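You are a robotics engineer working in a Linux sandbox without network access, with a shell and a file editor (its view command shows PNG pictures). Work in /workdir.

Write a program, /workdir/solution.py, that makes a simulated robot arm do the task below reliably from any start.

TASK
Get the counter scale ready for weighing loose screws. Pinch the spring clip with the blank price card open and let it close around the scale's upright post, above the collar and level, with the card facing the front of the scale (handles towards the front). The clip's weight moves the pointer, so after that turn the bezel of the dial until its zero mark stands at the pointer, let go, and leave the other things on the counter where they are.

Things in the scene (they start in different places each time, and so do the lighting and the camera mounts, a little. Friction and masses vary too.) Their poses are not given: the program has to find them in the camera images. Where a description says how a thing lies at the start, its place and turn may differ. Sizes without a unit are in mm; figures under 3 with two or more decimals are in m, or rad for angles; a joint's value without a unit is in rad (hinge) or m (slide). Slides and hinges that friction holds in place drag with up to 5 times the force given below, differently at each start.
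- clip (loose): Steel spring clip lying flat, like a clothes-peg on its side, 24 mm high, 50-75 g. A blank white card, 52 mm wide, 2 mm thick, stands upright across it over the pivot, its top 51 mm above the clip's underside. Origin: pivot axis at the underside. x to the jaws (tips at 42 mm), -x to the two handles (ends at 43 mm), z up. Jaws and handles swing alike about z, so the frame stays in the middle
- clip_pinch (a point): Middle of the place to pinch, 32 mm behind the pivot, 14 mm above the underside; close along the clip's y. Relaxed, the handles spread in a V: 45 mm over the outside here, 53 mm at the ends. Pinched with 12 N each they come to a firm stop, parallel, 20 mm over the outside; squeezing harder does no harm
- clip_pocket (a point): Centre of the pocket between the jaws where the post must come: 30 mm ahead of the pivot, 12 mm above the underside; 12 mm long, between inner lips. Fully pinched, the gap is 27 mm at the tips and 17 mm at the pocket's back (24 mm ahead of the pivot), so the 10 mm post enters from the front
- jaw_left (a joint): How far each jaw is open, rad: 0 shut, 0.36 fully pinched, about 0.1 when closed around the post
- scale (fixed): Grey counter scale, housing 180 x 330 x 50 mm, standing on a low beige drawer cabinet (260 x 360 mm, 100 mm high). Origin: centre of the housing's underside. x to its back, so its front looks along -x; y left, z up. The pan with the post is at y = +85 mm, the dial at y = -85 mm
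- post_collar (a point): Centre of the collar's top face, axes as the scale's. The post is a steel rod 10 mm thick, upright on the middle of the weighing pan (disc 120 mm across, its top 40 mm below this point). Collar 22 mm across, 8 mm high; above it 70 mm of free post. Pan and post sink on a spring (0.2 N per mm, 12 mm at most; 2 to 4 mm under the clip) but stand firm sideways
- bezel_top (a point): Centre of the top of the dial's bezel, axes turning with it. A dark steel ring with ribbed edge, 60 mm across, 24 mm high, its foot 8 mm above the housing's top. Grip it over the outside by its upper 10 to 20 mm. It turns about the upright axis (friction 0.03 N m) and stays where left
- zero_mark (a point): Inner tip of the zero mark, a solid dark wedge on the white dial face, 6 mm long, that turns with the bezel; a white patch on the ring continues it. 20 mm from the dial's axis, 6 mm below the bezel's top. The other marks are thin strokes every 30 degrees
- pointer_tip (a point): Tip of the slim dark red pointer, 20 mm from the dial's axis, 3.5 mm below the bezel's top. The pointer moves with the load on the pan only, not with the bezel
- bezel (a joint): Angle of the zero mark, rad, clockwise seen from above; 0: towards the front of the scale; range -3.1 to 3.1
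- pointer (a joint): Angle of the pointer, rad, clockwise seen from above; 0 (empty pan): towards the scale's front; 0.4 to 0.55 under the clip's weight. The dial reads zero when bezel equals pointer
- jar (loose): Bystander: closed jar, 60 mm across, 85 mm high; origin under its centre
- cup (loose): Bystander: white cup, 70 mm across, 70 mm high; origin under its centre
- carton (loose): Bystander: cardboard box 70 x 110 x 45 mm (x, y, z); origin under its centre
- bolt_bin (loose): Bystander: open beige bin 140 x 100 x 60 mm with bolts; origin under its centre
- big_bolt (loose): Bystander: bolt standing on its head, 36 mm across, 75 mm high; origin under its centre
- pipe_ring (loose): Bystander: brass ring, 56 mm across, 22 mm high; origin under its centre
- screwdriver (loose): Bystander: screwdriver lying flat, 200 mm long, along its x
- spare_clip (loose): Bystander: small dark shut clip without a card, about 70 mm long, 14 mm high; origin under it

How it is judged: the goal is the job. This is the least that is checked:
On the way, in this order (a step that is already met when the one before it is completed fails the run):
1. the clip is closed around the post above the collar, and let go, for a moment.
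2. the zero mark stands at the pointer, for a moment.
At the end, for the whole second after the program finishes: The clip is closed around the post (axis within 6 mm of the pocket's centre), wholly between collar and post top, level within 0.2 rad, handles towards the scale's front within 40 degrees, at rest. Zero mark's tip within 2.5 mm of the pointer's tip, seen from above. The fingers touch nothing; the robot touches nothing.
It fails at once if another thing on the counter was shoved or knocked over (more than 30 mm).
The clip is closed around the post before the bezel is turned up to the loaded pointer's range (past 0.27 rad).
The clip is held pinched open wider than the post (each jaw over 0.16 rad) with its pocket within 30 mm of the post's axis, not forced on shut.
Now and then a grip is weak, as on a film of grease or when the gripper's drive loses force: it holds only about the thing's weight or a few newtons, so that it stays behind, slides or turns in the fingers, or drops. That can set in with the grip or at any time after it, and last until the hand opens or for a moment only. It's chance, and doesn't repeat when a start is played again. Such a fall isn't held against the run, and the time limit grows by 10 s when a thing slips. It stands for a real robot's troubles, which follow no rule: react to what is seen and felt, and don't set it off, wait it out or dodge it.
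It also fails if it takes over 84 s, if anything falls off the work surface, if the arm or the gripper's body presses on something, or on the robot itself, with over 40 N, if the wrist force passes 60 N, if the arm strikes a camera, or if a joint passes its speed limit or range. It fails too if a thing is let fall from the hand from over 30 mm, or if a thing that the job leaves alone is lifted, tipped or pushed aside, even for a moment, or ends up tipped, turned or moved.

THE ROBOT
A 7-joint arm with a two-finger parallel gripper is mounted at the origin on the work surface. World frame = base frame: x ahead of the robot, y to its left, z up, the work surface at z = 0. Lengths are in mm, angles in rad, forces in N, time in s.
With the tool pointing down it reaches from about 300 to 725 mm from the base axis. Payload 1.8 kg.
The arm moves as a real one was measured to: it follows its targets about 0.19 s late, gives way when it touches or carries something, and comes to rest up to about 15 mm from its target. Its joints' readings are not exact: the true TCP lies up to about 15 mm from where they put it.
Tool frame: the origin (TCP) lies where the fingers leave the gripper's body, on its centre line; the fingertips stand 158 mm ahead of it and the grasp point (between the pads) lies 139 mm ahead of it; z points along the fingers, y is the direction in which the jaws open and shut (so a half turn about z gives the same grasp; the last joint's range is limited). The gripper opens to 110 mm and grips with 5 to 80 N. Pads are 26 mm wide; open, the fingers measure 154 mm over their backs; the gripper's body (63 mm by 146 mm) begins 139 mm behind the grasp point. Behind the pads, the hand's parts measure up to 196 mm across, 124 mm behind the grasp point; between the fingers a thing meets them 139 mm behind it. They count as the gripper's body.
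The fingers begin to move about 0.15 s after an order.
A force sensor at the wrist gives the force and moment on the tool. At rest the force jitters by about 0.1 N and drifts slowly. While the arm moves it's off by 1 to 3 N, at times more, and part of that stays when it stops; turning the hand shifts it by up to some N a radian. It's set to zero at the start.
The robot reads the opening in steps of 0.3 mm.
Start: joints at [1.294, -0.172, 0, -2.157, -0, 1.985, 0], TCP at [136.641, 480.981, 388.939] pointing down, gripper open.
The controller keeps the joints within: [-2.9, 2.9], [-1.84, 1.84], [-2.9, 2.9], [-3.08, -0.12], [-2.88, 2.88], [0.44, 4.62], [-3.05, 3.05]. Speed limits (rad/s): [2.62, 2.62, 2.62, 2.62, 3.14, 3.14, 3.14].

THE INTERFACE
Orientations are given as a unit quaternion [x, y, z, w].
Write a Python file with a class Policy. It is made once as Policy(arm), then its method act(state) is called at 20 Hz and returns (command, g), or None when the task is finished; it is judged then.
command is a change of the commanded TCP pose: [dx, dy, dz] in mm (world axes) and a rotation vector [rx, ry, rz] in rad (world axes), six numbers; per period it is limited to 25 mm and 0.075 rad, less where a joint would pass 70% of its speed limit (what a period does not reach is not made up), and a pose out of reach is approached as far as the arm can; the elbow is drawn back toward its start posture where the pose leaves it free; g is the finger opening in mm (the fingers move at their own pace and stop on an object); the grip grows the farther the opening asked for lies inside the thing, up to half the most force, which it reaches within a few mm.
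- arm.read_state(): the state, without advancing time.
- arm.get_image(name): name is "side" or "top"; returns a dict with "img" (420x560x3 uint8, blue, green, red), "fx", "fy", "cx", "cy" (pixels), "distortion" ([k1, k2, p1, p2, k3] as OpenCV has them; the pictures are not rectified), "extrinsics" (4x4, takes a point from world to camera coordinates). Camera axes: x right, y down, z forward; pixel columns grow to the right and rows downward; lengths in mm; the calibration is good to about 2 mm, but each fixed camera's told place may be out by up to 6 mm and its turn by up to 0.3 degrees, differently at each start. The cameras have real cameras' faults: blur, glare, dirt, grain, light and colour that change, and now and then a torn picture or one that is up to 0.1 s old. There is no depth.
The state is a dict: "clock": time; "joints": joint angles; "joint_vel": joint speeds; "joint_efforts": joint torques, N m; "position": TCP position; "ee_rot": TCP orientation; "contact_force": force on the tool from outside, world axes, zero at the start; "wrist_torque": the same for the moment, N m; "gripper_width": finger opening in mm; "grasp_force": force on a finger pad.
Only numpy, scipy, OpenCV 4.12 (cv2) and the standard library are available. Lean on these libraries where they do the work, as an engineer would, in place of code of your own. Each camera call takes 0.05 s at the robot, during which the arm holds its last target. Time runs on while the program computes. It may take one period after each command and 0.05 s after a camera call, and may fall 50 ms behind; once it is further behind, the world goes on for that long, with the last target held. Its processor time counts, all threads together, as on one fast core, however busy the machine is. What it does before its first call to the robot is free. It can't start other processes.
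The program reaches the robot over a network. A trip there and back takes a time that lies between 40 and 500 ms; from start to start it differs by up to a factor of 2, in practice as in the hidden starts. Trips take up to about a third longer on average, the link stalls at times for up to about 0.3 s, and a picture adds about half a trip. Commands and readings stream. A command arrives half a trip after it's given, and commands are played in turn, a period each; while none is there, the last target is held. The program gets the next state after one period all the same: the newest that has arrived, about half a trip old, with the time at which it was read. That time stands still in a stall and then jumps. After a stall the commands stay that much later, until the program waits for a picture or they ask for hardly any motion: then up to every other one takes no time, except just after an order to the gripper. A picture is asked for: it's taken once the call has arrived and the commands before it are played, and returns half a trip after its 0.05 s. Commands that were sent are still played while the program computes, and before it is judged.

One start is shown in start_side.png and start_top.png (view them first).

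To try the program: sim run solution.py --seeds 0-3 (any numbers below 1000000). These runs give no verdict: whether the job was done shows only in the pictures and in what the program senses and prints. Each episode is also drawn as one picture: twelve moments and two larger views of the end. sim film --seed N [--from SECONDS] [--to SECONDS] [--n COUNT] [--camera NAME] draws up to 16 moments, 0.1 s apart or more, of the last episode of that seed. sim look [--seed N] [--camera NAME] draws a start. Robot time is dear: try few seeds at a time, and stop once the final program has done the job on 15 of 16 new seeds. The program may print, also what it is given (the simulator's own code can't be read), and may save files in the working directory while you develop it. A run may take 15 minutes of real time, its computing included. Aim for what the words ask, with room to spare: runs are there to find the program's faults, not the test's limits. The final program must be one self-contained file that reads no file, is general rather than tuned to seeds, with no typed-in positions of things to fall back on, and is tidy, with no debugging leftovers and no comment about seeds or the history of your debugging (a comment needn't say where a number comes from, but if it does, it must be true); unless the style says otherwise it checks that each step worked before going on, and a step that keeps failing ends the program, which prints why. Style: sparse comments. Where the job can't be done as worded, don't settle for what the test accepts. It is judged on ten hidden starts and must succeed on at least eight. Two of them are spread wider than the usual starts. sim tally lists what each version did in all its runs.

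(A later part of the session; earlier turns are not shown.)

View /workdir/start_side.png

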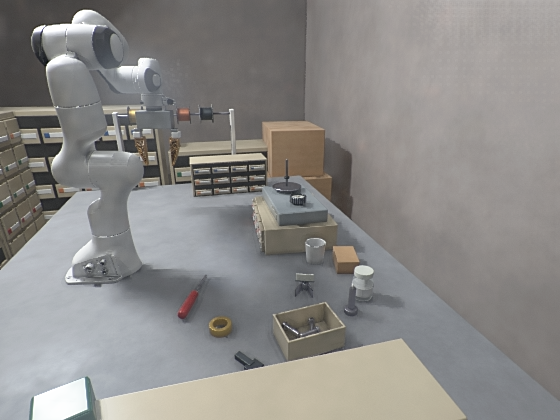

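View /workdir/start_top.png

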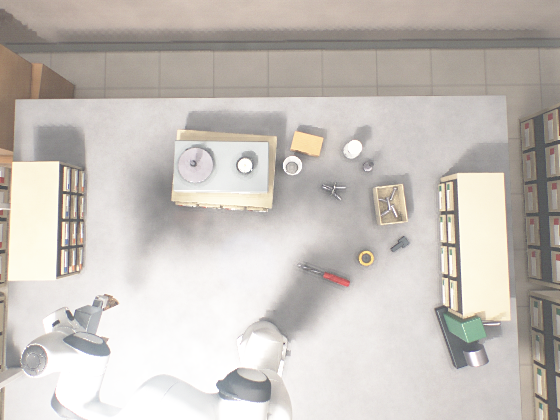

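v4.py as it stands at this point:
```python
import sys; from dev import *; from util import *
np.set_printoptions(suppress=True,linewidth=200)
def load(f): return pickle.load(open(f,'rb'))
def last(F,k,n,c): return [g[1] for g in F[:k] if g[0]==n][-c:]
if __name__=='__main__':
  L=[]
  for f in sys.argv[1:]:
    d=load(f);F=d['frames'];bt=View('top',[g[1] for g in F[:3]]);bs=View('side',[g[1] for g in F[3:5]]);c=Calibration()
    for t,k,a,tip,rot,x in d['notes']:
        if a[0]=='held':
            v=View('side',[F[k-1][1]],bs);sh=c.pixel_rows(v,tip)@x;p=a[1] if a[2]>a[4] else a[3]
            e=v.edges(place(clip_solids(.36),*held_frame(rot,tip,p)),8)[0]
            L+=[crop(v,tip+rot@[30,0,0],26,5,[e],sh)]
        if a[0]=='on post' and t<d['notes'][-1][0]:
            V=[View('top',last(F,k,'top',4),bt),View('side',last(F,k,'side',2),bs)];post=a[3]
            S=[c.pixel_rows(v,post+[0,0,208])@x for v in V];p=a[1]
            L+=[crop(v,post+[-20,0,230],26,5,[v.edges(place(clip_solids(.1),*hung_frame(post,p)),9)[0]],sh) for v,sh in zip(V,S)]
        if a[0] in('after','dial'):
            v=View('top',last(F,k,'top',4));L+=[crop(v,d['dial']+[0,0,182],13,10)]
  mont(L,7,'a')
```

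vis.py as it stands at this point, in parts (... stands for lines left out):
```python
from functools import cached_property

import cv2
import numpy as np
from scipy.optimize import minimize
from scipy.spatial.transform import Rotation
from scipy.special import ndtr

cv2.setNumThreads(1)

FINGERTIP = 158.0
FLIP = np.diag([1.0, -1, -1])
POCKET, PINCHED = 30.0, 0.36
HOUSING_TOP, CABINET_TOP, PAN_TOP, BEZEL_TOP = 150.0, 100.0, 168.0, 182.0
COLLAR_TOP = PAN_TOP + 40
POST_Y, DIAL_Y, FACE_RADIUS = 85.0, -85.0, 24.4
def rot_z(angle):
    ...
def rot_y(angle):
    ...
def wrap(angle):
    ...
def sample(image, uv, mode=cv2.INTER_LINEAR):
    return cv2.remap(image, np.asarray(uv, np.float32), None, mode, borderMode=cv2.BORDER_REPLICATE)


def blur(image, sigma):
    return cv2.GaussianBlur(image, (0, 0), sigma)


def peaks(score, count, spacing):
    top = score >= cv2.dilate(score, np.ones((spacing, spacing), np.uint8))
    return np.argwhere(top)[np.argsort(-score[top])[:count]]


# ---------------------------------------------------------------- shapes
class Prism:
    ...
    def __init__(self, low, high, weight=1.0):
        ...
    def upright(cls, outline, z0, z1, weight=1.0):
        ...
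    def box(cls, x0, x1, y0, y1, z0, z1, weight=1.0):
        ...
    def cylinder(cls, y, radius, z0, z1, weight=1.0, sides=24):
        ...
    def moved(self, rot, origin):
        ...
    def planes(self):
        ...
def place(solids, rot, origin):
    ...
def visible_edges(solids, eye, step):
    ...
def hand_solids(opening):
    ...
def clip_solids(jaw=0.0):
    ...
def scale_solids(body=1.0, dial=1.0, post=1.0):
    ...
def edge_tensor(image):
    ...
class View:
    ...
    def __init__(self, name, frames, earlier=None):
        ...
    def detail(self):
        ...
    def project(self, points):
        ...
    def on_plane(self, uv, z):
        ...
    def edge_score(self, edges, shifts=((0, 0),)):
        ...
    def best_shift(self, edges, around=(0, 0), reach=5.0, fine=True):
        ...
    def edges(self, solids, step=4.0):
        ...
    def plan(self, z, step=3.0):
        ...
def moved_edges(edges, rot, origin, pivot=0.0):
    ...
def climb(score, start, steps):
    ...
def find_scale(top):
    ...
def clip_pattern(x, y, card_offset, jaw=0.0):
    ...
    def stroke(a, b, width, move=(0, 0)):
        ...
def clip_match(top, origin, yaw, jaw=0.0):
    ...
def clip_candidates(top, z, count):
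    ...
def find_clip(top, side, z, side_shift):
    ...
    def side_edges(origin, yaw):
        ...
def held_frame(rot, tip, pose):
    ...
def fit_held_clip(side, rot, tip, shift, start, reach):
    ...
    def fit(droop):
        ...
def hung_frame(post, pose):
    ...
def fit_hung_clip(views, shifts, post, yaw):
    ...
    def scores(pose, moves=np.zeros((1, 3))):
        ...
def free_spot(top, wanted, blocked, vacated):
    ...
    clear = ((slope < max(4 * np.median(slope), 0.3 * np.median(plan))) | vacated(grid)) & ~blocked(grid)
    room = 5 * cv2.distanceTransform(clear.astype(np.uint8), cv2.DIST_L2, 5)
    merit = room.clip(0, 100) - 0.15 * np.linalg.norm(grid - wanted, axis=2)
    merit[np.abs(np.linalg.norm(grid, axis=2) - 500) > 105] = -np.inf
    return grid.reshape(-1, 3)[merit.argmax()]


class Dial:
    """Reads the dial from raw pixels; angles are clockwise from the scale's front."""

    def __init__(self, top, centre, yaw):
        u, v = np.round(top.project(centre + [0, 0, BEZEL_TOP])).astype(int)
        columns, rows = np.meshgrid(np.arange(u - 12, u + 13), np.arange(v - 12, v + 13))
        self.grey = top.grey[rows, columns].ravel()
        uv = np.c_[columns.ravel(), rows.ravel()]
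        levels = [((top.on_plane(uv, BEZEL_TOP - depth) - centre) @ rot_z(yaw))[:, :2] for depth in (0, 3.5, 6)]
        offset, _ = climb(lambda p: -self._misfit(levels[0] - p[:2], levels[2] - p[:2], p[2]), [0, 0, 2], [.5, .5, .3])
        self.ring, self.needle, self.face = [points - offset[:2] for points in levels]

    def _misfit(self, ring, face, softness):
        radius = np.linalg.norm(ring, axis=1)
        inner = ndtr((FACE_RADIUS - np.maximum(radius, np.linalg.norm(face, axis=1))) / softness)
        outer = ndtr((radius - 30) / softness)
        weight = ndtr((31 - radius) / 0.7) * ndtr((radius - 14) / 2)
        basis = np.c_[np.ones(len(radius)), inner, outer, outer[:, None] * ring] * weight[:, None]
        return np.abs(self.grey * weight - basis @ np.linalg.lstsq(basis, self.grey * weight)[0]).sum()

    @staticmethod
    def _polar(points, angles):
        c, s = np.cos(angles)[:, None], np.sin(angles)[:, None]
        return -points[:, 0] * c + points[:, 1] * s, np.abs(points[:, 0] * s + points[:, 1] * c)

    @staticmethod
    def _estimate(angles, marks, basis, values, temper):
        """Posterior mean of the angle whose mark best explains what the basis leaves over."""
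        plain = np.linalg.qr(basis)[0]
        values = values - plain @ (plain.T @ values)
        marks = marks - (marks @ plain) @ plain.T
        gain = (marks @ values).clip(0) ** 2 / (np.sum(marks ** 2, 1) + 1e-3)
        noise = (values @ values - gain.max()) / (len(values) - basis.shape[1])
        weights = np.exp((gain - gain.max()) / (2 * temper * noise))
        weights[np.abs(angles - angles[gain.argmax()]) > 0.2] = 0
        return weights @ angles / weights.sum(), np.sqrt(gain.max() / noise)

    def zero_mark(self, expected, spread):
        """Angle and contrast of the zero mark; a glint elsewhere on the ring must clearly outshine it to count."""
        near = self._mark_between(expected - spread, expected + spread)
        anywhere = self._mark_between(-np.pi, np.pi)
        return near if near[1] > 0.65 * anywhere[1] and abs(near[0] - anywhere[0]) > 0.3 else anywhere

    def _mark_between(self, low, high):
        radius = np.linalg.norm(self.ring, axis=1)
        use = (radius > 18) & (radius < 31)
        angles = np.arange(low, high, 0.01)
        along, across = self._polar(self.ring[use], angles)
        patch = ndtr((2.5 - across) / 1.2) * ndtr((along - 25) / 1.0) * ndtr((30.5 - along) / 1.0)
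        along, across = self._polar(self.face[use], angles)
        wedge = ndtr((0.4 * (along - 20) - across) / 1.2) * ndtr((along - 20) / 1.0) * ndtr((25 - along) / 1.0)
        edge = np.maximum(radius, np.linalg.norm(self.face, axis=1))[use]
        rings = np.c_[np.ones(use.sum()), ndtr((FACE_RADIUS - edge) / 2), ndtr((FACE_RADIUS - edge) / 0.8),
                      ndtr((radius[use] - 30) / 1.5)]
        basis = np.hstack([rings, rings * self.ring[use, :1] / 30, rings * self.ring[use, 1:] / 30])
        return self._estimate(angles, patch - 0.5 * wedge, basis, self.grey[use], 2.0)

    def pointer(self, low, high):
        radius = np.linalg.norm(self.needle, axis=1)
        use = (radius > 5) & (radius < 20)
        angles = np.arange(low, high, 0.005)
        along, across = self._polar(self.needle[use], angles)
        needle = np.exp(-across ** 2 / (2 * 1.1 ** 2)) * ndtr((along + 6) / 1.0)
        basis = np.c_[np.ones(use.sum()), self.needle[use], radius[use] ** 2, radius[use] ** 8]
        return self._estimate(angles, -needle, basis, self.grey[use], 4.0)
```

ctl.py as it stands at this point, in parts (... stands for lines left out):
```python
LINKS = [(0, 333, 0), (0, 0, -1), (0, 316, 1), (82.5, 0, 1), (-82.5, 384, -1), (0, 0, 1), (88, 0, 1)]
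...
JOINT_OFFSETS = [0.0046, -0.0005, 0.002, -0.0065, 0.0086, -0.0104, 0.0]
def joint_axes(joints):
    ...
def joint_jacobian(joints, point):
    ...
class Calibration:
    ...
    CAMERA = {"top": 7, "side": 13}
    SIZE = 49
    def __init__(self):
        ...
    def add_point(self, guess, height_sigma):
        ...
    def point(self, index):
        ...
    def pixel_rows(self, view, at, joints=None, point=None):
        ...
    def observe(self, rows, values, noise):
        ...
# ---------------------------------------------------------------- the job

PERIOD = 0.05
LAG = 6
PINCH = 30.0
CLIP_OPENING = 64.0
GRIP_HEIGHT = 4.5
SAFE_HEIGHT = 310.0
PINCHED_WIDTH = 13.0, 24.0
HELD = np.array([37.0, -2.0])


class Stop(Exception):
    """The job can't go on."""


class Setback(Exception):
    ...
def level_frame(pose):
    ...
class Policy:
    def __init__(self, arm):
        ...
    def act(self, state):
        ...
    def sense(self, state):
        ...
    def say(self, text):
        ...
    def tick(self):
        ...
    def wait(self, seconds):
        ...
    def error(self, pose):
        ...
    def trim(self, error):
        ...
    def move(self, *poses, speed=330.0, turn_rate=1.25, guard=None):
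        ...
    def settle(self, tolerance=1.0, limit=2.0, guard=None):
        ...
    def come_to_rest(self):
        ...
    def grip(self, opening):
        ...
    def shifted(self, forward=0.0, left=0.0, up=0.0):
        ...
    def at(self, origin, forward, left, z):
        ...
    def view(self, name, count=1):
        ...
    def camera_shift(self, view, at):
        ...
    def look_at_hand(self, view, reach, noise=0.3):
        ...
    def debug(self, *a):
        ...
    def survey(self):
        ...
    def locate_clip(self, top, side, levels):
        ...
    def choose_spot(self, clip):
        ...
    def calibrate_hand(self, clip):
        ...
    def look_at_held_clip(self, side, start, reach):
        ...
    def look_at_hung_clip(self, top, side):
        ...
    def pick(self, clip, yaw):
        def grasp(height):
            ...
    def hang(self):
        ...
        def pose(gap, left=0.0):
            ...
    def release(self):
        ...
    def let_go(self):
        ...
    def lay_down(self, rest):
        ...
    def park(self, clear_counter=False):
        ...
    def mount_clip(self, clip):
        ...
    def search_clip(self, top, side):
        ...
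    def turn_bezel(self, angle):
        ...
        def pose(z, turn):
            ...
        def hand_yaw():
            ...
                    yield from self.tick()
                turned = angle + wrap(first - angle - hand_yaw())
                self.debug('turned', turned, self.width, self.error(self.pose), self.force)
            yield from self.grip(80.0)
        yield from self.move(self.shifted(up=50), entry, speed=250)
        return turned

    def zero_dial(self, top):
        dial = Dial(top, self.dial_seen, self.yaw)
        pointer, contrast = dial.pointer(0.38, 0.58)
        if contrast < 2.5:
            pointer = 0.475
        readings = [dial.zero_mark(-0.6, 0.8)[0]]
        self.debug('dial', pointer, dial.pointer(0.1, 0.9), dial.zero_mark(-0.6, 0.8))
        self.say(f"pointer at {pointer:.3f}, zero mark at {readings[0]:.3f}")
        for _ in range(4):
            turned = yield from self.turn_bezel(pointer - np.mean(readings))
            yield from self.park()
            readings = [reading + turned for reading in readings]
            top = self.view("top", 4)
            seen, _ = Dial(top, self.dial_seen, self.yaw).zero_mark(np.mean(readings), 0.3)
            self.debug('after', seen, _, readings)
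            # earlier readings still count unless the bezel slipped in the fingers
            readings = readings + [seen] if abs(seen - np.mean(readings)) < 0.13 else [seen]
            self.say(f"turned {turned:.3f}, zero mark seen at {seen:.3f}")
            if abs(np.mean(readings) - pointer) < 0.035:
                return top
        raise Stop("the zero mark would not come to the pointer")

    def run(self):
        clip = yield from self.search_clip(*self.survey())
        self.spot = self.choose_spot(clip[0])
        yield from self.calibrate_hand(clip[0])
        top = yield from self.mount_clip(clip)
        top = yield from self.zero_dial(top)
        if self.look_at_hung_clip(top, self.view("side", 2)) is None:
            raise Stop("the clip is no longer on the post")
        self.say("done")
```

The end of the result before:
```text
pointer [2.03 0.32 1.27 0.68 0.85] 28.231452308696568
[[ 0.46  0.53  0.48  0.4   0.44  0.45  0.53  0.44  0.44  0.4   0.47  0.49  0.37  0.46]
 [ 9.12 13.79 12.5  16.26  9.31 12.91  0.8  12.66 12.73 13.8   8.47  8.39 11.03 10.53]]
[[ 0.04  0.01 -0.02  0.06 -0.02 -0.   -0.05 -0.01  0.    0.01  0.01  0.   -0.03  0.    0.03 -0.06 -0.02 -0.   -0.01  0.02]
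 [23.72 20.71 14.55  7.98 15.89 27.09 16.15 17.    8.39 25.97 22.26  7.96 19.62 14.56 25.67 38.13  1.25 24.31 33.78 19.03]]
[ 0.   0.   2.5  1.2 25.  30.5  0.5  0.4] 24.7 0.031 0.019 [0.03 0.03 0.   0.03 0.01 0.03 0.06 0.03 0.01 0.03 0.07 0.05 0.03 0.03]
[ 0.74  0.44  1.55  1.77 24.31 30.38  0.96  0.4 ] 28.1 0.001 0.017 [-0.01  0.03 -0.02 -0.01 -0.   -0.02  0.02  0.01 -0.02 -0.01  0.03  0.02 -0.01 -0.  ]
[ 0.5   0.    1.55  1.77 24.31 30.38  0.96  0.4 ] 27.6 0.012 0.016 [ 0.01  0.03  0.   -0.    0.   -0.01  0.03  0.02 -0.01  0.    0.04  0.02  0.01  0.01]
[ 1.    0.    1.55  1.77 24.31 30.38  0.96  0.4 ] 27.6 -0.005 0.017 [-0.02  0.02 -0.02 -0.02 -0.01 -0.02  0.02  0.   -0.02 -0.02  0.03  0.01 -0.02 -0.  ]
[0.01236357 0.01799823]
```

```bash
cd /workdir; cat > t13.py <<'E'
from v4 import *
O=load('dials.pkl');S=[]
for d in starts():
    top=View('top',d['top']);post,dial,sc=find_scale(top);S.append((top,dial,np.arctan2(dial[0]-post[0],post[1]-dial[1])))
Ld=[(V[1],c,y) for f,V,c,y,T in O]
im=np.full((900,1800,3),255,np.uint8)
for off,SS in ((450,S),(1350,Ld)):
    H=[]
    for v,c,y in SS:
        D=Dial(v,c,y);u,w=np.round(v.project(c+[0,0,182])).astype(int);C=v.image[w-12:w+13,u-12:u+13].reshape(-1,3)
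        r=np.linalg.norm(D.needle,axis=1);W=np.median(C[(r>6)&(r<18)],0);C=C/W;m=r<8
        ye=(C[m,1]-C[m,0]).clip(0)**2;H.append(np.r_[ye@D.needle[m]/ye.sum(),c[:2]-v.eye[:2]])
        for q,k in zip(D.needle[r<21],C[r<21]):
            dark=1-k.mean()
            if dark>.07: cv2.circle(im,(int(off-q[1]*20),int(450-q[0]*20)),int(2+dark*20),tuple(float(x) for x in (k**3*255).clip(0,255)),-1)
            else: cv2.circle(im,(int(off-q[1]*20),int(450-q[0]*20)),2,(255,200,120),-1)
    H=np.array(H);print(H[:,:2].mean(0),H[:,:2].std(0),np.polyfit(H[:,2],H[:,0],1),np.polyfit(H[:,3],H[:,1],1))
im[50::100,50::8]=im[50::8,50::100]=(0,160,0)
cv2.imwrite('pics/a.png',im)
E
python3 t13.py
```

View /workdir/pics/a.png

```text
[ 0.00266796 -0.32461233] [0.53501394 0.79566558] [ 0.00085064 -0.10706796] [-0.00569412  0.6532452 ]
[-0.2296491  -0.21982267] [0.63133133 0.5901346 ] [ 0.00226547 -0.51461023] [-0.00296166  0.29763363]
```

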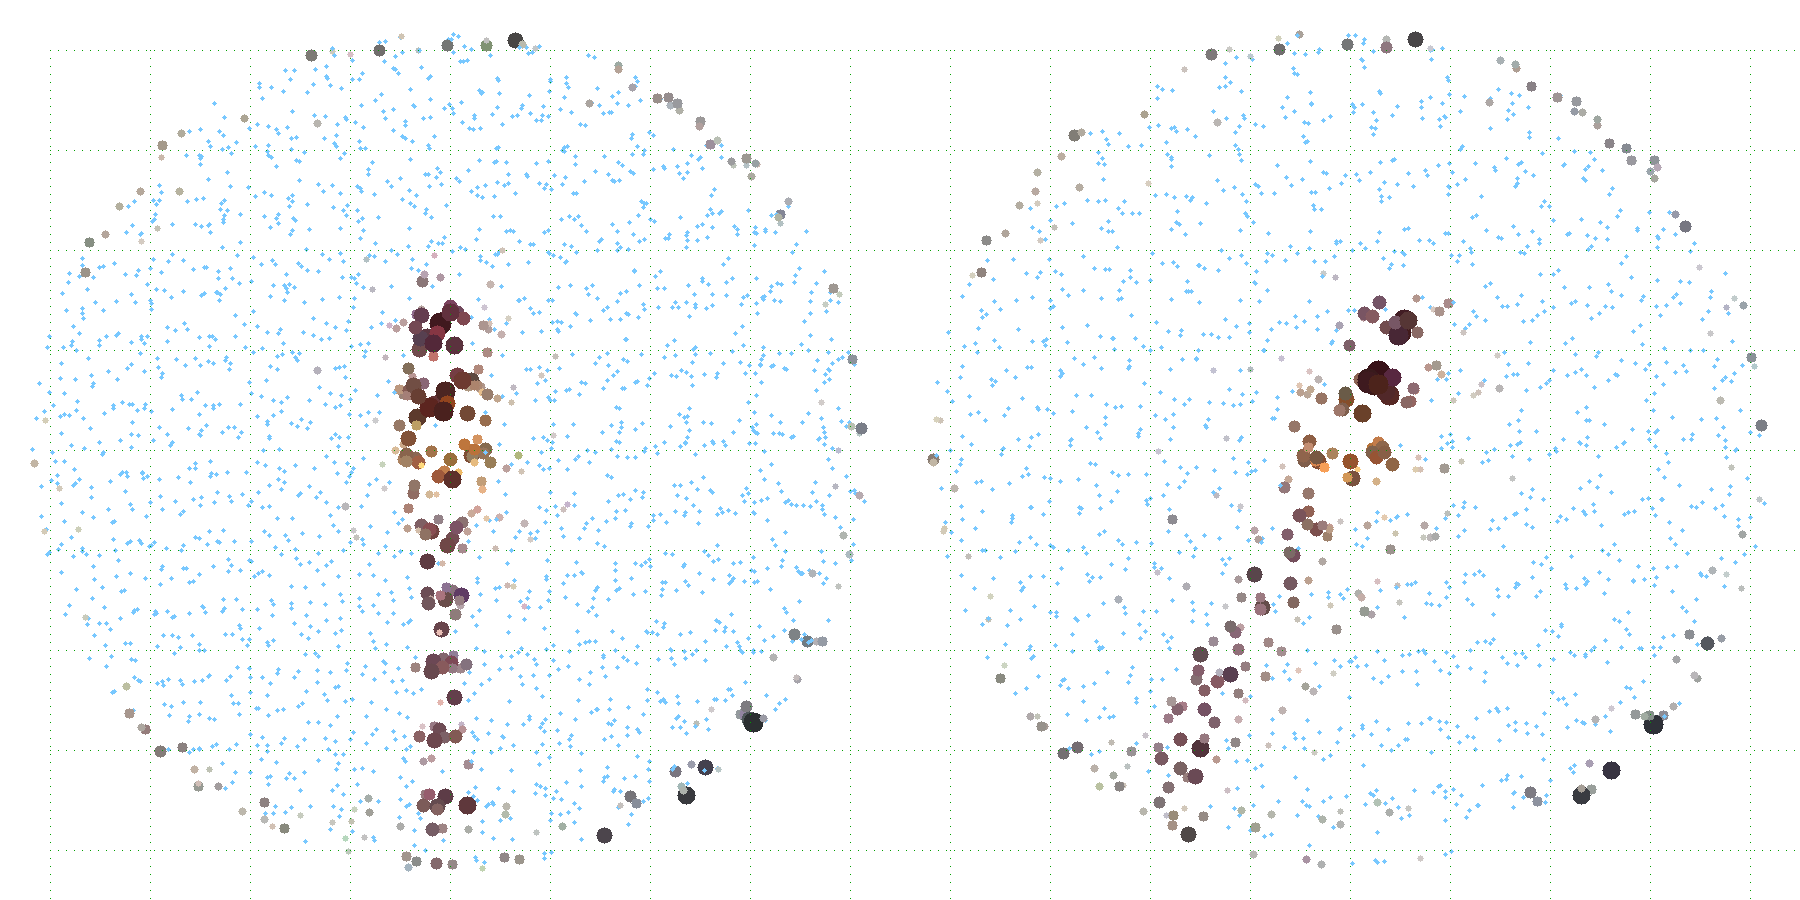

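```bash
cd /workdir; cat >> t12.py <<'E'
print('--- parallax test')
def par(D): return -(D.ring-D.face).mean(0)
for name,fn in (('const',lambda D,k:np.array([.8,.45])*k),('parallax',lambda D,k:par(D)*k)):
    for k in (.5,.75,1,1.25,1.5):
        a=np.mean([mark(D[0],-1.2,.2,np.r_[fn(D[0],k),q[2:]])[1]+mark(D[2],.3,.8,np.r_[fn(D[0],k),q[2:]])[1] for D in DD])
        x=np.array([mark(D[2],.3,.8,np.r_[fn(D[0],k),q[2:]])[0]-mark(D[0],-1.2,.2,np.r_[fn(D[0],k),q[2:]])[0]-o[4] for D,o in zip(DD,O)])
        P=np.array([ptr(D[1],.3,.7,np.r_[fn(D[1],k),1.2,.65,.7]) for D in DD]);Q=np.array([ptr(D,-.15,.15,np.r_[fn(D,k),1.2,.65,.7]) for D in E0])
        print(name,k,'%.1f disc %.3f %.3f | ptr %.1f %.3f %.3f | empty %.1f %.3f %.3f'%(a,x.mean(),x.std(),P[:,1].mean(),P[:,0].mean(),P[:,0].std(),Q[:,1].mean(),Q[:,0].mean(),Q[:,0].std()))
print(np.mean([par(D) for D in E0],0))
E
python3 t12.py | sed -n '/---/,$p'
```

```text
--- parallax test
const 0.5 27.7 disc 0.014 0.017 | ptr 9.6 0.500 0.044 | empty 15.8 -0.008 0.050
const 0.75 28.0 disc 0.006 0.017 | ptr 10.0 0.492 0.051 | empty 16.8 -0.010 0.049
const 1 28.1 disc -0.001 0.017 | ptr 10.2 0.482 0.052 | empty 17.5 -0.015 0.047
const 1.25 27.9 disc -0.010 0.019 | ptr 10.4 0.472 0.053 | empty 17.7 -0.022 0.042
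const 1.5 27.4 disc -0.018 0.021 | ptr 10.3 0.458 0.045 | empty 17.6 -0.025 0.031
parallax 0.5 27.4 disc 0.019 0.018 | ptr 9.3 0.497 0.045 | empty 15.8 -0.013 0.049
parallax 0.75 27.7 disc 0.014 0.018 | ptr 9.4 0.487 0.052 | empty 16.5 -0.022 0.048
parallax 1 27.8 disc 0.008 0.018 | ptr 9.5 0.471 0.047 | empty 16.5 -0.034 0.041
parallax 1.25 27.8 disc 0.003 0.018 | ptr 9.4 0.459 0.047 | empty 16.1 -0.045 0.038
parallax 1.5 27.6 disc -0.003 0.019 | ptr 9.1 0.444 0.047 | empty 15.5 -0.056 0.037
[0.47685838 0.7383486 ]
```

```bash
cd /workdir; python3 - <<'E'
s=open('vis.py').read()
s=s[:s.index("class Dial:")]+'''class Dial:
    """Reads the dial from its pixels; angles are clockwise from the scale's front."""

    # The dial's axis, as seen from the middle of the white that the camera shows of its face.
    AXIS = np.array([0.8, 0.45])

    def __init__(self, top, centre, yaw):
        u, v = np.round(top.project(centre + [0, 0, BEZEL_TOP])).astype(int)
        columns, rows = np.mgrid[u - 12:u + 13, v - 12:v + 13].reshape(2, -1)
        self.grey = top.grey[rows, columns]
        ring, needle, face = [((top.on_plane(np.c_[columns, rows], BEZEL_TOP - depth) - centre) @ rot_z(yaw))[:, :2]
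                              for depth in (0, 3.5, 6)]
        fit, _ = climb(lambda p: -self._misfit(ring - p[:2], face - p[:2], p[2]), [0, 0, 2], [0.5, 0.5, 0.3])
        self.ring, self.needle, self.face = ring - fit[:2], needle - fit[:2], face - fit[:2]

    def _misfit(self, ring, face, softness):
        radius = np.linalg.norm(ring, axis=1)
        inner = ndtr((FACE_RADIUS - np.maximum(radius, np.linalg.norm(face, axis=1))) / softness)
        outer = ndtr((radius - 30) / softness)
        weight = ndtr((31 - radius) / 0.7) * ndtr((radius - 14) / 2)
        basis = np.c_[np.ones(len(radius)), inner, outer, outer[:, None] * ring] * weight[:, None]
        return np.abs(leftover(self.grey * weight, basis)).sum()

    def _along_across(self, points, angles):
        (x, y), c, s = (points - self.AXIS).T, np.cos(angles)[:, None], np.sin(angles)[:, None]
        return y * s - x * c, np.abs(x * s + y * c)

    def zero_mark(self, expected, spread):
        """Angle and contrast of the zero mark; a glint away from the expected place must clearly outshine it."""
        radius = np.linalg.norm(self.ring, axis=1)
        use = (radius > 18) & (radius < 31)
        angles = np.arange(-np.pi, np.pi, 0.01)
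        along, across = self._along_across(self.ring[use], angles)
        patch = ndtr((1.6 - across) / 1.7) * ndtr((along - 24.3) / 1.7) * ndtr((30.4 - along) / 1.7)
        along, across = self._along_across(self.face[use], angles)
        wedge = ndtr((0.4 * (along - 20) - across) / 1.7) * ndtr((along - 20) / 1.7) * ndtr((25 - along) / 1.7)
        edge = np.maximum(radius, np.linalg.norm(self.face, axis=1))[use]
        rings = np.c_[np.ones(len(edge)), ndtr((FACE_RADIUS - edge) / 2), ndtr((FACE_RADIUS - edge) / 0.8),
                      ndtr((radius[use] - 30) / 1.5)]
        basis = np.hstack([rings, rings * self.ring[use, :1] / 30, rings * self.ring[use, 1:] / 30])
        values, marks = leftover(self.grey[use], basis), leftover(patch - wedge, basis)
        gain = (marks @ values).clip(0) ** 2 / (np.sum(marks ** 2, 1) + 1e-3)
        best = np.argmax(gain * np.where(np.abs(angles - expected) < spread, 1, 0.45))
        noise = (values @ values - gain[best]) / (len(values) - basis.shape[1])
        near = np.abs(angles - angles[best]) < 0.2
        return np.average(angles[near], weights=softmax(gain[near] / (4 * noise))), np.sqrt(gain[best] / noise)

    def pointer(self, low, high):
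        """Mean of the likely angles. The pointer is thinner than a pixel, so pixels that miss it count too."""
        radius = np.linalg.norm(self.needle, axis=1)
        use = (radius > 5) & (radius < 20)
        angles = np.arange(low, high, 0.005)
        basis = np.c_[np.ones(use.sum()), self.needle[use], radius[use] ** 2, radius[use] ** 8]
        shade = leftover(1 - self.grey[use] / np.median(self.grey[use]), basis)
        misfits = []
        for slip in np.mgrid[-1:2, -1:2].reshape(2, -1).T * 0.3:
            along, across = self._along_across(self.needle[use] + slip, angles)
            needle = leftover(ndtr((1.2 - 0.035 * along - across) / 0.6) * ndtr(along + 7), basis)
            misfits += [np.sum((shade - depth * needle) ** 2, 1) for depth in (0.12, 0.2, 0.3, 0.42)]
        misfits = np.array(misfits)
        return np.average(angles, weights=softmax(-misfits * len(shade) / (6 * misfits.min())).sum(0))
'''
s=s.replace("import ndtr","import ndtr, softmax").replace("def peaks(",'''def leftover(values, basis):
    """What remains of each row of values after a least-squares fit of the basis."""
    return values - (basis @ np.linalg.lstsq(basis, values.T)[0]).T


def peaks(''')
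open('vis.py','w').write(s)
s=open('ctl.py').read()
a=s.index("    def zero_dial");b=s.index("    def run(self)")
s=s[:a]+'''    def read_zero_mark(self, expected):
        """Read the mark with the arm parked, and again from afar if the arm's shadow hides it."""
        readings = []
        for clear_counter in (False, True):
            yield from self.park(clear_counter)
            top = self.view("top", 4)
            readings.append((*Dial(top, self.dial_seen, self.yaw).zero_mark(expected, 0.3), top))
            self.debug('after', readings[-1][:2], expected)
            if readings[-1][1] > 5:
                break
        angle, _, top = max(readings, key=lambda reading: reading[1])
        return angle, top

    def zero_dial(self, top):
        """Bring the zero mark to the pointer and confirm it; returns the top view that did so."""
        dials = [Dial(view, self.dial_seen, self.yaw) for view in (top, self.start_views["top"])]
        pointer = dials[0].pointer(*LOADED_POINTER)
        zero, _ = max((dial.zero_mark(-0.6, 0.8) for dial in dials), key=lambda reading: reading[1])
        self.debug('dial', pointer, dials[0].pointer(0.2, 0.8), [dial.zero_mark(-0.6, 0.8) for dial in dials])
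        self.say(f"pointer at {pointer:.3f}, zero mark at {zero:.3f}")
        for _ in range(4):
            zero += yield from self.turn_bezel(pointer - zero)
            seen, top = yield from self.read_zero_mark(zero)
            self.say(f"zero mark expected at {zero:.3f}, seen at {seen:.3f}")
            # the hand's turn is a second measurement, unless the bezel slipped in the fingers
            zero = (zero + seen) / 2 if abs(seen - zero) < 0.06 else seen
            if abs(zero - pointer) < 0.035:
                return top
        raise Stop("the zero mark would not come to the pointer")

'''+s[b:]
s=s.replace("SAFE_HEIGHT = 310.0\n","SAFE_HEIGHT = 310.0\nLOADED_POINTER = 0.39, 0.56\n")
open('ctl.py','w').write(s)
E
cat vis.py ctl.py devtail.py > dev.py
cat > t14.py <<'E'
from v4 import *
for f,V,c,y,T in load('dials.pkl'):
    D=[Dial(v,c,y) for v in V];z=[x.zero_mark(m,.8) for x,m in zip(D,(-.6,-.6,.5))]
    print(np.round(z,2).tolist(),'%.3f'%(z[2][0]-z[0][0]-T),np.round([D[1].pointer(.39,.56),D[2].pointer(.39,.56),D[1].pointer(.2,.8)],3))
R=[]
for d in starts():
    top=View('top',d['top']);post,dial,sc=find_scale(top);D=Dial(top,dial,np.arctan2(dial[0]-post[0],post[1]-dial[1]));R.append([D.pointer(-.05,.12),D.pointer(-.12,.05),*D.zero_mark(-.6,.8)])
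print(np.round(R,2).T)
E
python3 t14.py
cat > fault.py <<'E'

Dev=Policy
class Policy(Dev):
    t0=None; done=False
    def act(s,st):
        r=Dev.act(s,st)
        if r is None: return r
        if s.t0 is None and (TRIG): s.t0=s.now; print('FAULT at',round(s.now,1),s.tip.round())
        if s.t0 is not None and not s.done:
            if s.now-s.t0>DUR or s.opening>62: s.done=True
            else: return r[0],OPEN
        return r
E
mk(){ sed "s/TRIG/$2/;s/DUR/$3/;s/OPEN/$4/" fault.py | cat dev.py - > f_$1.py; }
mk lift "s.carrying and s.tip[2]>15" 0.4 60
mk stage "s.carrying and any(n[2][0]=='held' for n in s.notes)" 0.4 60
mk front "s.carrying and s.tip[2]>200 and s.tip[1]>s.dial_seen[1]" 0.4 60
mk pre "s.carrying and any(n[2][0]=='pre' for n in s.notes)" 0.4 60
mk weak "s.carrying and s.tip[2]>150" 20 50
mk bezel "any(n[2][0]=='bezel grip' for n in s.notes) and s.pose[3]<s.yaw" 20 64
mv runs/* old/
(sim run f_lift.py --seeds 8 > o1.txt; sim run f_stage.py --seeds 9 > o2.txt; sim run f_front.py --seeds 10 > o3.txt; sim run f_pre.py --seeds 11 >o4.txt; sim run f_weak.py --seeds 13 > o5.txt; sim run f_bezel.py --seeds 14 > o6.txt); cat o[1-6].txt | grep -v -e ' hand ' -e printed -e above -e ' down ' -e ' pre ' -e ' in \[' -e released -e 'bezel \[' | cut -c1-160
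```

```text
[[-0.88, 16.1], [-0.88, 15.61], [0.54, 20.59]] -0.018 [0.496 0.5   0.496]
[[-0.06, 11.43], [-0.05, 10.18], [0.51, 16.8]] 0.031 [0.553 0.549 0.571]
[[-0.57, 12.22], [-0.57, 12.26], [0.48, 20.48]] -0.022 [0.507 0.457 0.522]
[[-0.88, 14.06], [-0.88, 12.17], [0.47, 15.33]] -0.009 [0.428 0.415 0.427]
[[-0.44, 12.57], [-0.43, 13.99], [0.46, 13.8]] -0.003 [0.471 0.508 0.472]
[[-0.85, 17.62], [-0.85, 17.71], [0.51, 13.66]] -0.016 [0.48 0.47 0.48]
[[-0.54, 11.22], [-0.53, 11.42], [0.49, 14.05]] 0.019 [0.521 0.528 0.674]
[[-0.55, 8.7], [-0.55, 8.47], [0.51, 11.41]] 0.007 [0.446 0.436 0.446]
[[-0.07, 11.68], [-0.07, 11.72], [0.48, 14.4]] -0.021 [0.466 0.467 0.466]
[[-0.63, 11.52], [-0.67, 4.3], [0.51, 13.8]] -0.018 [0.415 0.42  0.414]
[[-0.54, 10.91], [-0.53, 10.87], [0.55, 8.66]] 0.024 [0.472 0.486 0.476]
[[-0.53, 16.02], [-0.53, 15.52], [0.57, 14.37]] 0.016 [0.534 0.538 0.534]
[[-0.98, 16.42], [-0.97, 13.75], [0.43, 17.89]] -0.011 [0.407 0.418 0.402]
[[-0.72, 11.42], [-0.72, 12.46], [0.51, 15.78]] -0.005 [0.474 0.48  0.473]
[[ 0.06 -0.02 -0.01  0.03 -0.03 -0.03 -0.02 -0.03 -0.   -0.03  0.02  0.   -0.01 -0.01  0.01 -0.05 -0.   -0.01 -0.02  0.01]
 [ 0.04 -0.02 -0.01  0.03 -0.04 -0.03 -0.03 -0.03 -0.01 -0.03  0.02 -0.   -0.01 -0.01  0.01 -0.06 -0.01 -0.01 -0.02  0.01]
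 [-0.63 -0.07 -0.54 -0.55 -0.54 -0.53 -0.98 -0.72 -0.79 -0.79 -0.37 -0.32 -0.88 -0.88 -0.21 -0.44 -0.85 -0.88 -0.06 -0.56]
 [11.58 11.64 11.63  8.63 10.96 16.08 15.77 11.36 14.46  6.46 10.67 13.35 15.97 11.68 13.39 12.64 17.26 13.75 11.69 12.26]]
seed 8: ran (84.77 s, 3.42 s of it while the program computed)
  peaks (forces smoothed over 0.04 s; joint_speed as a share of its limit): {'wrist_N': 6.39, 'joint_speed': 0.45}
      0.8 s  scale at [464. 166.], yaw 0.07
      0.8 clip [445.9, -248.24, 0.0] 4.379 1.494 0.832
      0.8 s  clip at [ 446. -248.    0.], yaw -1.90
     16.0 grip 16.592 39.816 [2.05, 3.06, 0.43]
    FAULT at 16.5 [ 461. -219.   19.]
     16.9 s  the grip on the clip gave way (opening 39 mm)
     27.3 on post [44.65, 238.38, -0.56, -0.12] 0.28 [455.94, 253.15, -0.17] -0.635
     27.3 s  clip on the post: pivot 44.7 mm from it, 30 mm over the collar, turned -0.64, drooping -0.12
     35.5 grip 0.544 0.0 [-0.04, 2.83, 0.17]
     35.5 s  the handles did not close to their stop (opening 1 mm)
     41.2 on post [43.33, 237.33, -0.52, -0.09] 0.197 [455.99, 253.26, -0.13] -0.593
     41.2 s  the clip is not on the post
     41.2 clip [532.85, -248.64, 0.0] 3.94 1.596 0.923
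     41.2 s  clip at [ 533. -249.    0.], yaw -2.34
     53.8 grip 16.592 39.996 [2.87, 2.41, 0.73]
     58.1 held [37.0, 0.25, 0.0] 0.639 [33.25, 4.0, 0.2] 0.457
     62.4 held [36.25, -0.5, 0.05] 0.354 [34.0, 1.75, 0.2] 0.214
     64.8 held [37.0, -1.25, 0.0] 0.369 [34.75, 1.75, 0.2] 0.196
     69.3 on post [31.73, 219.13, 0.06, 0.0] 0.438 [456.09, 253.32, -0.11] -0.014
     69.3 s  clip on the post: pivot 31.7 mm from it, 11 mm over the collar, turned -0.01, drooping 0.00
     69.3 dial 0.409 0.4 [[-0.8, 14.66], [-0.79, 14.56]]
     69.3 s  pointer at 0.409, zero mark at -0.797
     76.2 bezel grip 56.576 39.997 [-1.12, 1.45, 0.19, -0.0, 0.0, 0.0] [-1.14, -0.5, 2.08]
     79.0 turned 1.202 56.576 [-1.23, 2.15, 0.18, -0.0, 0.0, -0.0] [-2.22, 0.86, 2.98]
     82.6 after [0.39, 15.47] 0.405
     82.6 s  zero mark expected at 0.405, seen at 0.388
     83.0 on post [31.79, 219.93, 0.06, -0.01] 0.433 [456.05, 253.28, -0.11] -0.015
     83.0 s  done
    runs/r224849_12740.pkl [ 0.004   0.      0.0016 -0.0063  0.0086 -0.0102  0.    ]
seed 8 drawn, picture: /workdir/pics/film_41_8.png
1 run
seed 9: ran (71.44 s, 2.66 s of it while the program computed)
  peaks (forces smoothed over 0.04 s; joint_speed as a share of its limit): {'wrist_N': 6.68, 'joint_speed': 0.45}
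      1.1 s  scale at [535. 205.], yaw -0.04
      1.1 clip [506.3, -157.41, 0.0] 0.23 1.296 0.819
      1.1 s  clip at [ 506. -157.    0.], yaw 0.23
     15.7 grip 16.32 39.937 [-0.7, -0.75, -0.02]
     18.3 held [35.5, 2.5, 0.1] 0.605 [32.5, 4.0, 0.2] 0.413
    FAULT at 18.3 [ 441. -160.  120.]
     18.9 s  the grip on the clip gave way (opening 36 mm)
     30.0 on post [42.63, 226.41, -0.26, -0.02] 0.054 [529.03, 288.7, 0.29] -0.225
     30.0 s  the clip is not on the post
     30.0 clip [484.19, -121.26, 0.0] 0.473 1.006 0.498
     30.0 s  clip at [ 484. -121.    0.], yaw 0.47
     41.2 grip 16.592 39.65 [-0.74, -0.79, 0.81]
     44.0 held [38.5, 0.25, 0.05] 0.567 [34.0, 4.0, 0.2] 0.401
     48.0 held [37.0, 0.25, 0.05] 0.287 [36.25, -1.25, 1.6] 0.228
     51.0 held [39.25, 1.0, 0.0] 0.172 [41.5, 1.0, 0.7] 0.141
     55.8 on post [32.41, 214.85, -0.03, -0.01] 0.367 [529.2, 288.94, 0.25] 0.007
     55.8 s  clip on the post: pivot 32.4 mm from it, 7 mm over the collar, turned 0.01, drooping -0.01
     55.8 dial 0.401 0.398 [[-0.78, 6.9], [-0.82, 6.25]]
     55.8 s  pointer at 0.401, zero mark at -0.783
     62.9 bezel grip 56.576 39.988 [-1.2, 1.1, -0.04, -0.0, 0.0, -0.0] [-1.35, -1.45, 2.06]
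     65.3 turned 1.178 56.576 [-1.16, 0.78, -0.05, -0.0, 0.0, -0.01] [-1.65, -0.83, 0.08]
     69.1 after [0.4, 8.17] 0.395
     69.1 s  zero mark expected at 0.395, seen at 0.399
     69.6 on post [31.87, 215.98, -0.03, -0.02] 0.356 [529.2, 288.92, 0.24] 0.005
     69.6 s  done
    runs/r224955_15444.pkl [ 0.0042  0.0003  0.0016 -0.0065  0.0084 -0.0102  0.    ]
seed 9 drawn, picture: /workdir/pics/film_42_9.png
1 run
seed 10: ran (40.02 s, 3.26 s of it while the program computed)
  peaks (forces smoothed over 0.04 s; joint_speed as a share of its limit): {'wrist_N': 5.49, 'joint_speed': 0.44}
      0.8 s  scale at [523. 248.], yaw -0.06
      0.8 clip [462.75, -161.1, 0.0] 4.132 1.307 0.792
      0.8 s  clip at [ 463. -161.    0.], yaw -2.15
     15.7 grip 16.32 39.977 [1.09, -0.36, -0.0]
     19.8 held [37.75, -0.5, 0.0] 0.742 [36.25, 3.25, 0.2] 0.432
    FAULT at 21.4 [390. 165. 219.]
     21.7 s  the grip on the clip gave way (opening 28 mm)
     33.4 on post [43.19, 233.78, -0.65, -0.01] 0.162 [526.86, 333.79, 0.13] -0.589
     33.4 s  the clip is not on the post
     33.4 clip [461.19, 367.28, 0.0] 1.656 0.481 0.164
     33.4 clip [463.79, 420.81, 100.0] 4.675 0.75 0.306
     36.3 clip [461.6, 367.3, 0.0] 1.642 0.522 0.202
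     36.3 clip [251.75, 391.89, 150.0] 5.614 0.656 0.3
    giving up: the clip is not seen lying flat anywhere
    runs/r225024_17936.pkl [ 0.0039 -0.0012  0.0012 -0.0063  0.0084 -0.0106 -0.    ]
seed 10 drawn, picture: /workdir/pics/film_43_10.png
1 run
seed 11: ran (78.94 s, 2.87 s of it while the program computed)
  peaks (forces smoothed over 0.04 s; joint_speed as a share of its limit): {'wrist_N': 6.48, 'joint_speed': 0.54}
      0.9 s  scale at [607. 168.], yaw -0.18
      0.9 clip [554.97, -321.14, 0.0] 3.907 1.425 0.872
      0.9 s  clip at [ 555. -321.    0.], yaw -2.38
     17.6 grip 16.32 39.971 [0.62, 0.94, 0.25]
     21.8 held [40.0, -0.5, 0.0] 0.7 [36.25, 1.75, 0.2] 0.345
     26.2 held [39.25, 0.25, 0.0] 0.467 [37.0, 1.0, 0.2] 0.295
    FAULT at 26.2 [529. 272. 226.]
     26.6 s  the grip on the clip gave way (opening 36 mm)
     40.5 on post [20.9, 212.45, 0.21, 0.04] 0.057 [629.98, 254.16, 0.06] 0.389
     40.5 s  the clip is not on the post
     40.5 clip [286.58, 198.76, 0.0] 1.891 1.303 0.667
     40.5 s  clip at [287. 199.   0.], yaw 1.89
     49.4 grip 16.592 39.937 [0.04, -0.09, 1.12]
     53.3 held [35.5, -2.75, 0.0] 0.628 [36.25, -0.5, 0.2] 0.376
     57.9 held [36.25, -1.25, 0.05] 0.486 [34.0, -1.25, 0.2] 0.293
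     60.1 held [36.25, -2.0, 0.05] 0.558 [32.5, -1.25, 0.2] 0.338
     64.5 on post [30.19, 215.84, -0.21, -0.01] 0.619 [630.09, 254.31, -0.13] -0.028
     64.5 s  clip on the post: pivot 30.2 mm from it, 8 mm over the collar, turned -0.03, drooping -0.01
     64.5 dial 0.556 0.573 [[-0.32, 9.27], [-0.31, 13.42]]
     64.5 s  pointer at 0.556, zero mark at -0.314
     71.2 bezel grip 56.848 39.991 [-0.91, 1.95, 0.43, 0.0, 0.0, -0.01] [-2.1, -0.57, 1.17]
     73.4 turned 0.864 56.848 [-0.91, 1.62, 0.44, 0.0, 0.0, -0.01] [-0.79, 1.03, -0.02]
     76.8 after [0.58, 15.22] 0.55
     76.8 s  zero mark expected at 0.550, seen at 0.578
     77.2 on post [29.91, 215.92, -0.21, -0.02] 0.629 [630.05, 254.27, -0.14] -0.029
     77.2 s  done
    runs/r225136_20015.pkl [ 0.005  -0.0003  0.0023 -0.0067  0.0088 -0.0107 -0.    ]
seed 11 drawn, picture: /workdir/pics/film_44_11.png
1 run
seed 13: ran (84.8 s, 3.68 s of it while the program computed)
  peaks (forces smoothed over 0.04 s; joint_speed as a share of its limit): {'wrist_N': 3.88, 'joint_speed': 0.61}
      0.9 s  scale at [610. 199.], yaw -0.13
      0.9 clip [583.62, -143.24, 0.0] 1.338 1.463 0.766
      0.9 s  clip at [ 584. -143.    0.], yaw 1.34
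     16.5 grip 16.592 39.935 [0.06, 0.12, 0.68]
    FAULT at 17.9 [ 579. -175.  152.]
     18.4 s  the grip on the clip gave way (opening 34 mm)
     28.6 on post [16.83, 214.99, 0.62, -0.18] 0.065 [615.97, 282.14, 0.34] 0.75
     28.6 s  the clip is not on the post
     28.6 clip [386.48, -108.03, 0.0] 4.522 0.964 0.474
     28.6 s  clip at [ 386. -108.    0.], yaw -1.76
     39.6 grip 0.544 0.0 [2.18, -0.19, 0.06]
     39.6 s  the handles did not close to their stop (opening 1 mm)
     47.0 on post [19.19, 211.51, 0.52, -0.04] -0.018 [616.0, 282.05, 0.35] 0.652
     47.0 s  the clip is not on the post
     47.0 clip [385.82, -108.01, 0.0] 4.543 0.974 0.48
     47.0 s  clip at [ 386. -108.    0.], yaw -1.74
     57.1 grip 0.544 0.0 [2.11, -0.28, 0.16]
     57.1 s  the handles did not close to their stop (opening 1 mm)
     64.8 on post [8.22, 215.19, 0.24, -0.36] -0.001 [616.05, 281.93, 0.36] 0.374
     64.8 s  the clip is not on the post
     64.8 clip [386.03, -107.97, 0.0] 4.539 0.968 0.478
     64.8 s  clip at [ 386. -108.    0.], yaw -1.74
     74.7 grip 0.544 0.0 [1.77, -0.2, 0.04]
     74.7 s  the handles did not close to their stop (opening 1 mm)
     82.1 on post [0.56, 218.02, 0.16, -0.54] 0.005 [616.06, 281.94, 0.35] 0.292
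     82.1 s  the clip is not on the post
     82.1 clip [385.96, -107.98, 0.0] 4.537 0.97 0.484
     82.1 s  clip at [ 386. -108.    0.], yaw -1.75
    giving up: the clip would not stay on the post
    runs/r225267_22625.pkl [ 0.0046 -0.0005  0.0022 -0.0059  0.0085 -0.0101  0.    ]
seed 13 drawn, picture: /workdir/pics/film_45_13.png
1 run
seed 14: ran (63.02 s, 2.32 s of it while the program computed)
  peaks (forces smoothed over 0.04 s; joint_speed as a share of its limit): {'wrist_N': 4.63, 'joint_speed': 0.46}
      1.1 s  scale at [621. 221.], yaw 0.14
      1.1 clip [465.26, -294.38, 0.0] 3.398 1.328 0.807
      1.1 s  clip at [ 465. -294.    0.], yaw -2.89
     18.8 grip 16.592 39.98 [0.26, 0.47, 0.0]
     23.8 held [35.5, -3.5, 0.0] 0.722 [34.0, 4.0, 0.2] 0.421
     28.4 held [34.0, -2.75, 0.0] 0.271 [32.5, -2.0, 0.2] 0.117
     31.2 held [32.5, -2.75, 0.0] 0.287 [33.25, -3.5, 0.8] 0.114
     36.1 on post [31.59, 220.03, 0.22, -0.03] 0.396 [610.05, 301.67, 0.18] 0.078
     36.1 s  clip on the post: pivot 31.6 mm from it, 12 mm over the collar, turned 0.08, drooping -0.03
     36.1 dial 0.454 0.454 [[-0.21, 14.83], [-0.21, 13.21]]
     36.1 s  pointer at 0.454, zero mark at -0.213
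     43.4 bezel grip 56.848 39.994 [-0.9, 1.33, 0.84, 0.0, 0.0, 0.0] [-1.67, -0.63, 1.19]
    FAULT at 44.0 [635. 132. 166.]
     45.1 turned 0.662 63.92 [-1.16, 2.71, 1.16, 0.01, 0.0, -0.0] [-0.23, 0.8, 0.03]
     49.1 after [0.07, 10.63] 0.449
     49.1 s  zero mark expected at 0.449, seen at 0.066
     55.7 bezel grip 56.576 39.986 [-1.18, 0.87, -0.66, -0.0, 0.0, -0.0] [-0.37, -0.51, 0.95]
     57.2 turned 0.383 56.576 [-1.12, 0.56, -0.67, -0.0, 0.0, -0.01] [-0.65, 0.31, 0.55]
     60.8 after [0.45, 14.32] 0.449
     60.8 s  zero mark expected at 0.449, seen at 0.445
     61.2 on post [31.77, 220.04, 0.22, -0.02] 0.398 [610.12, 301.77, 0.19] 0.081
     61.2 s  done
    runs/r225388_25222.pkl [ 0.005  -0.0005  0.0025 -0.0063  0.0089 -0.0109  0.    ]
seed 14 drawn, picture: /workdir/pics/film_46_14.png
1 run
```

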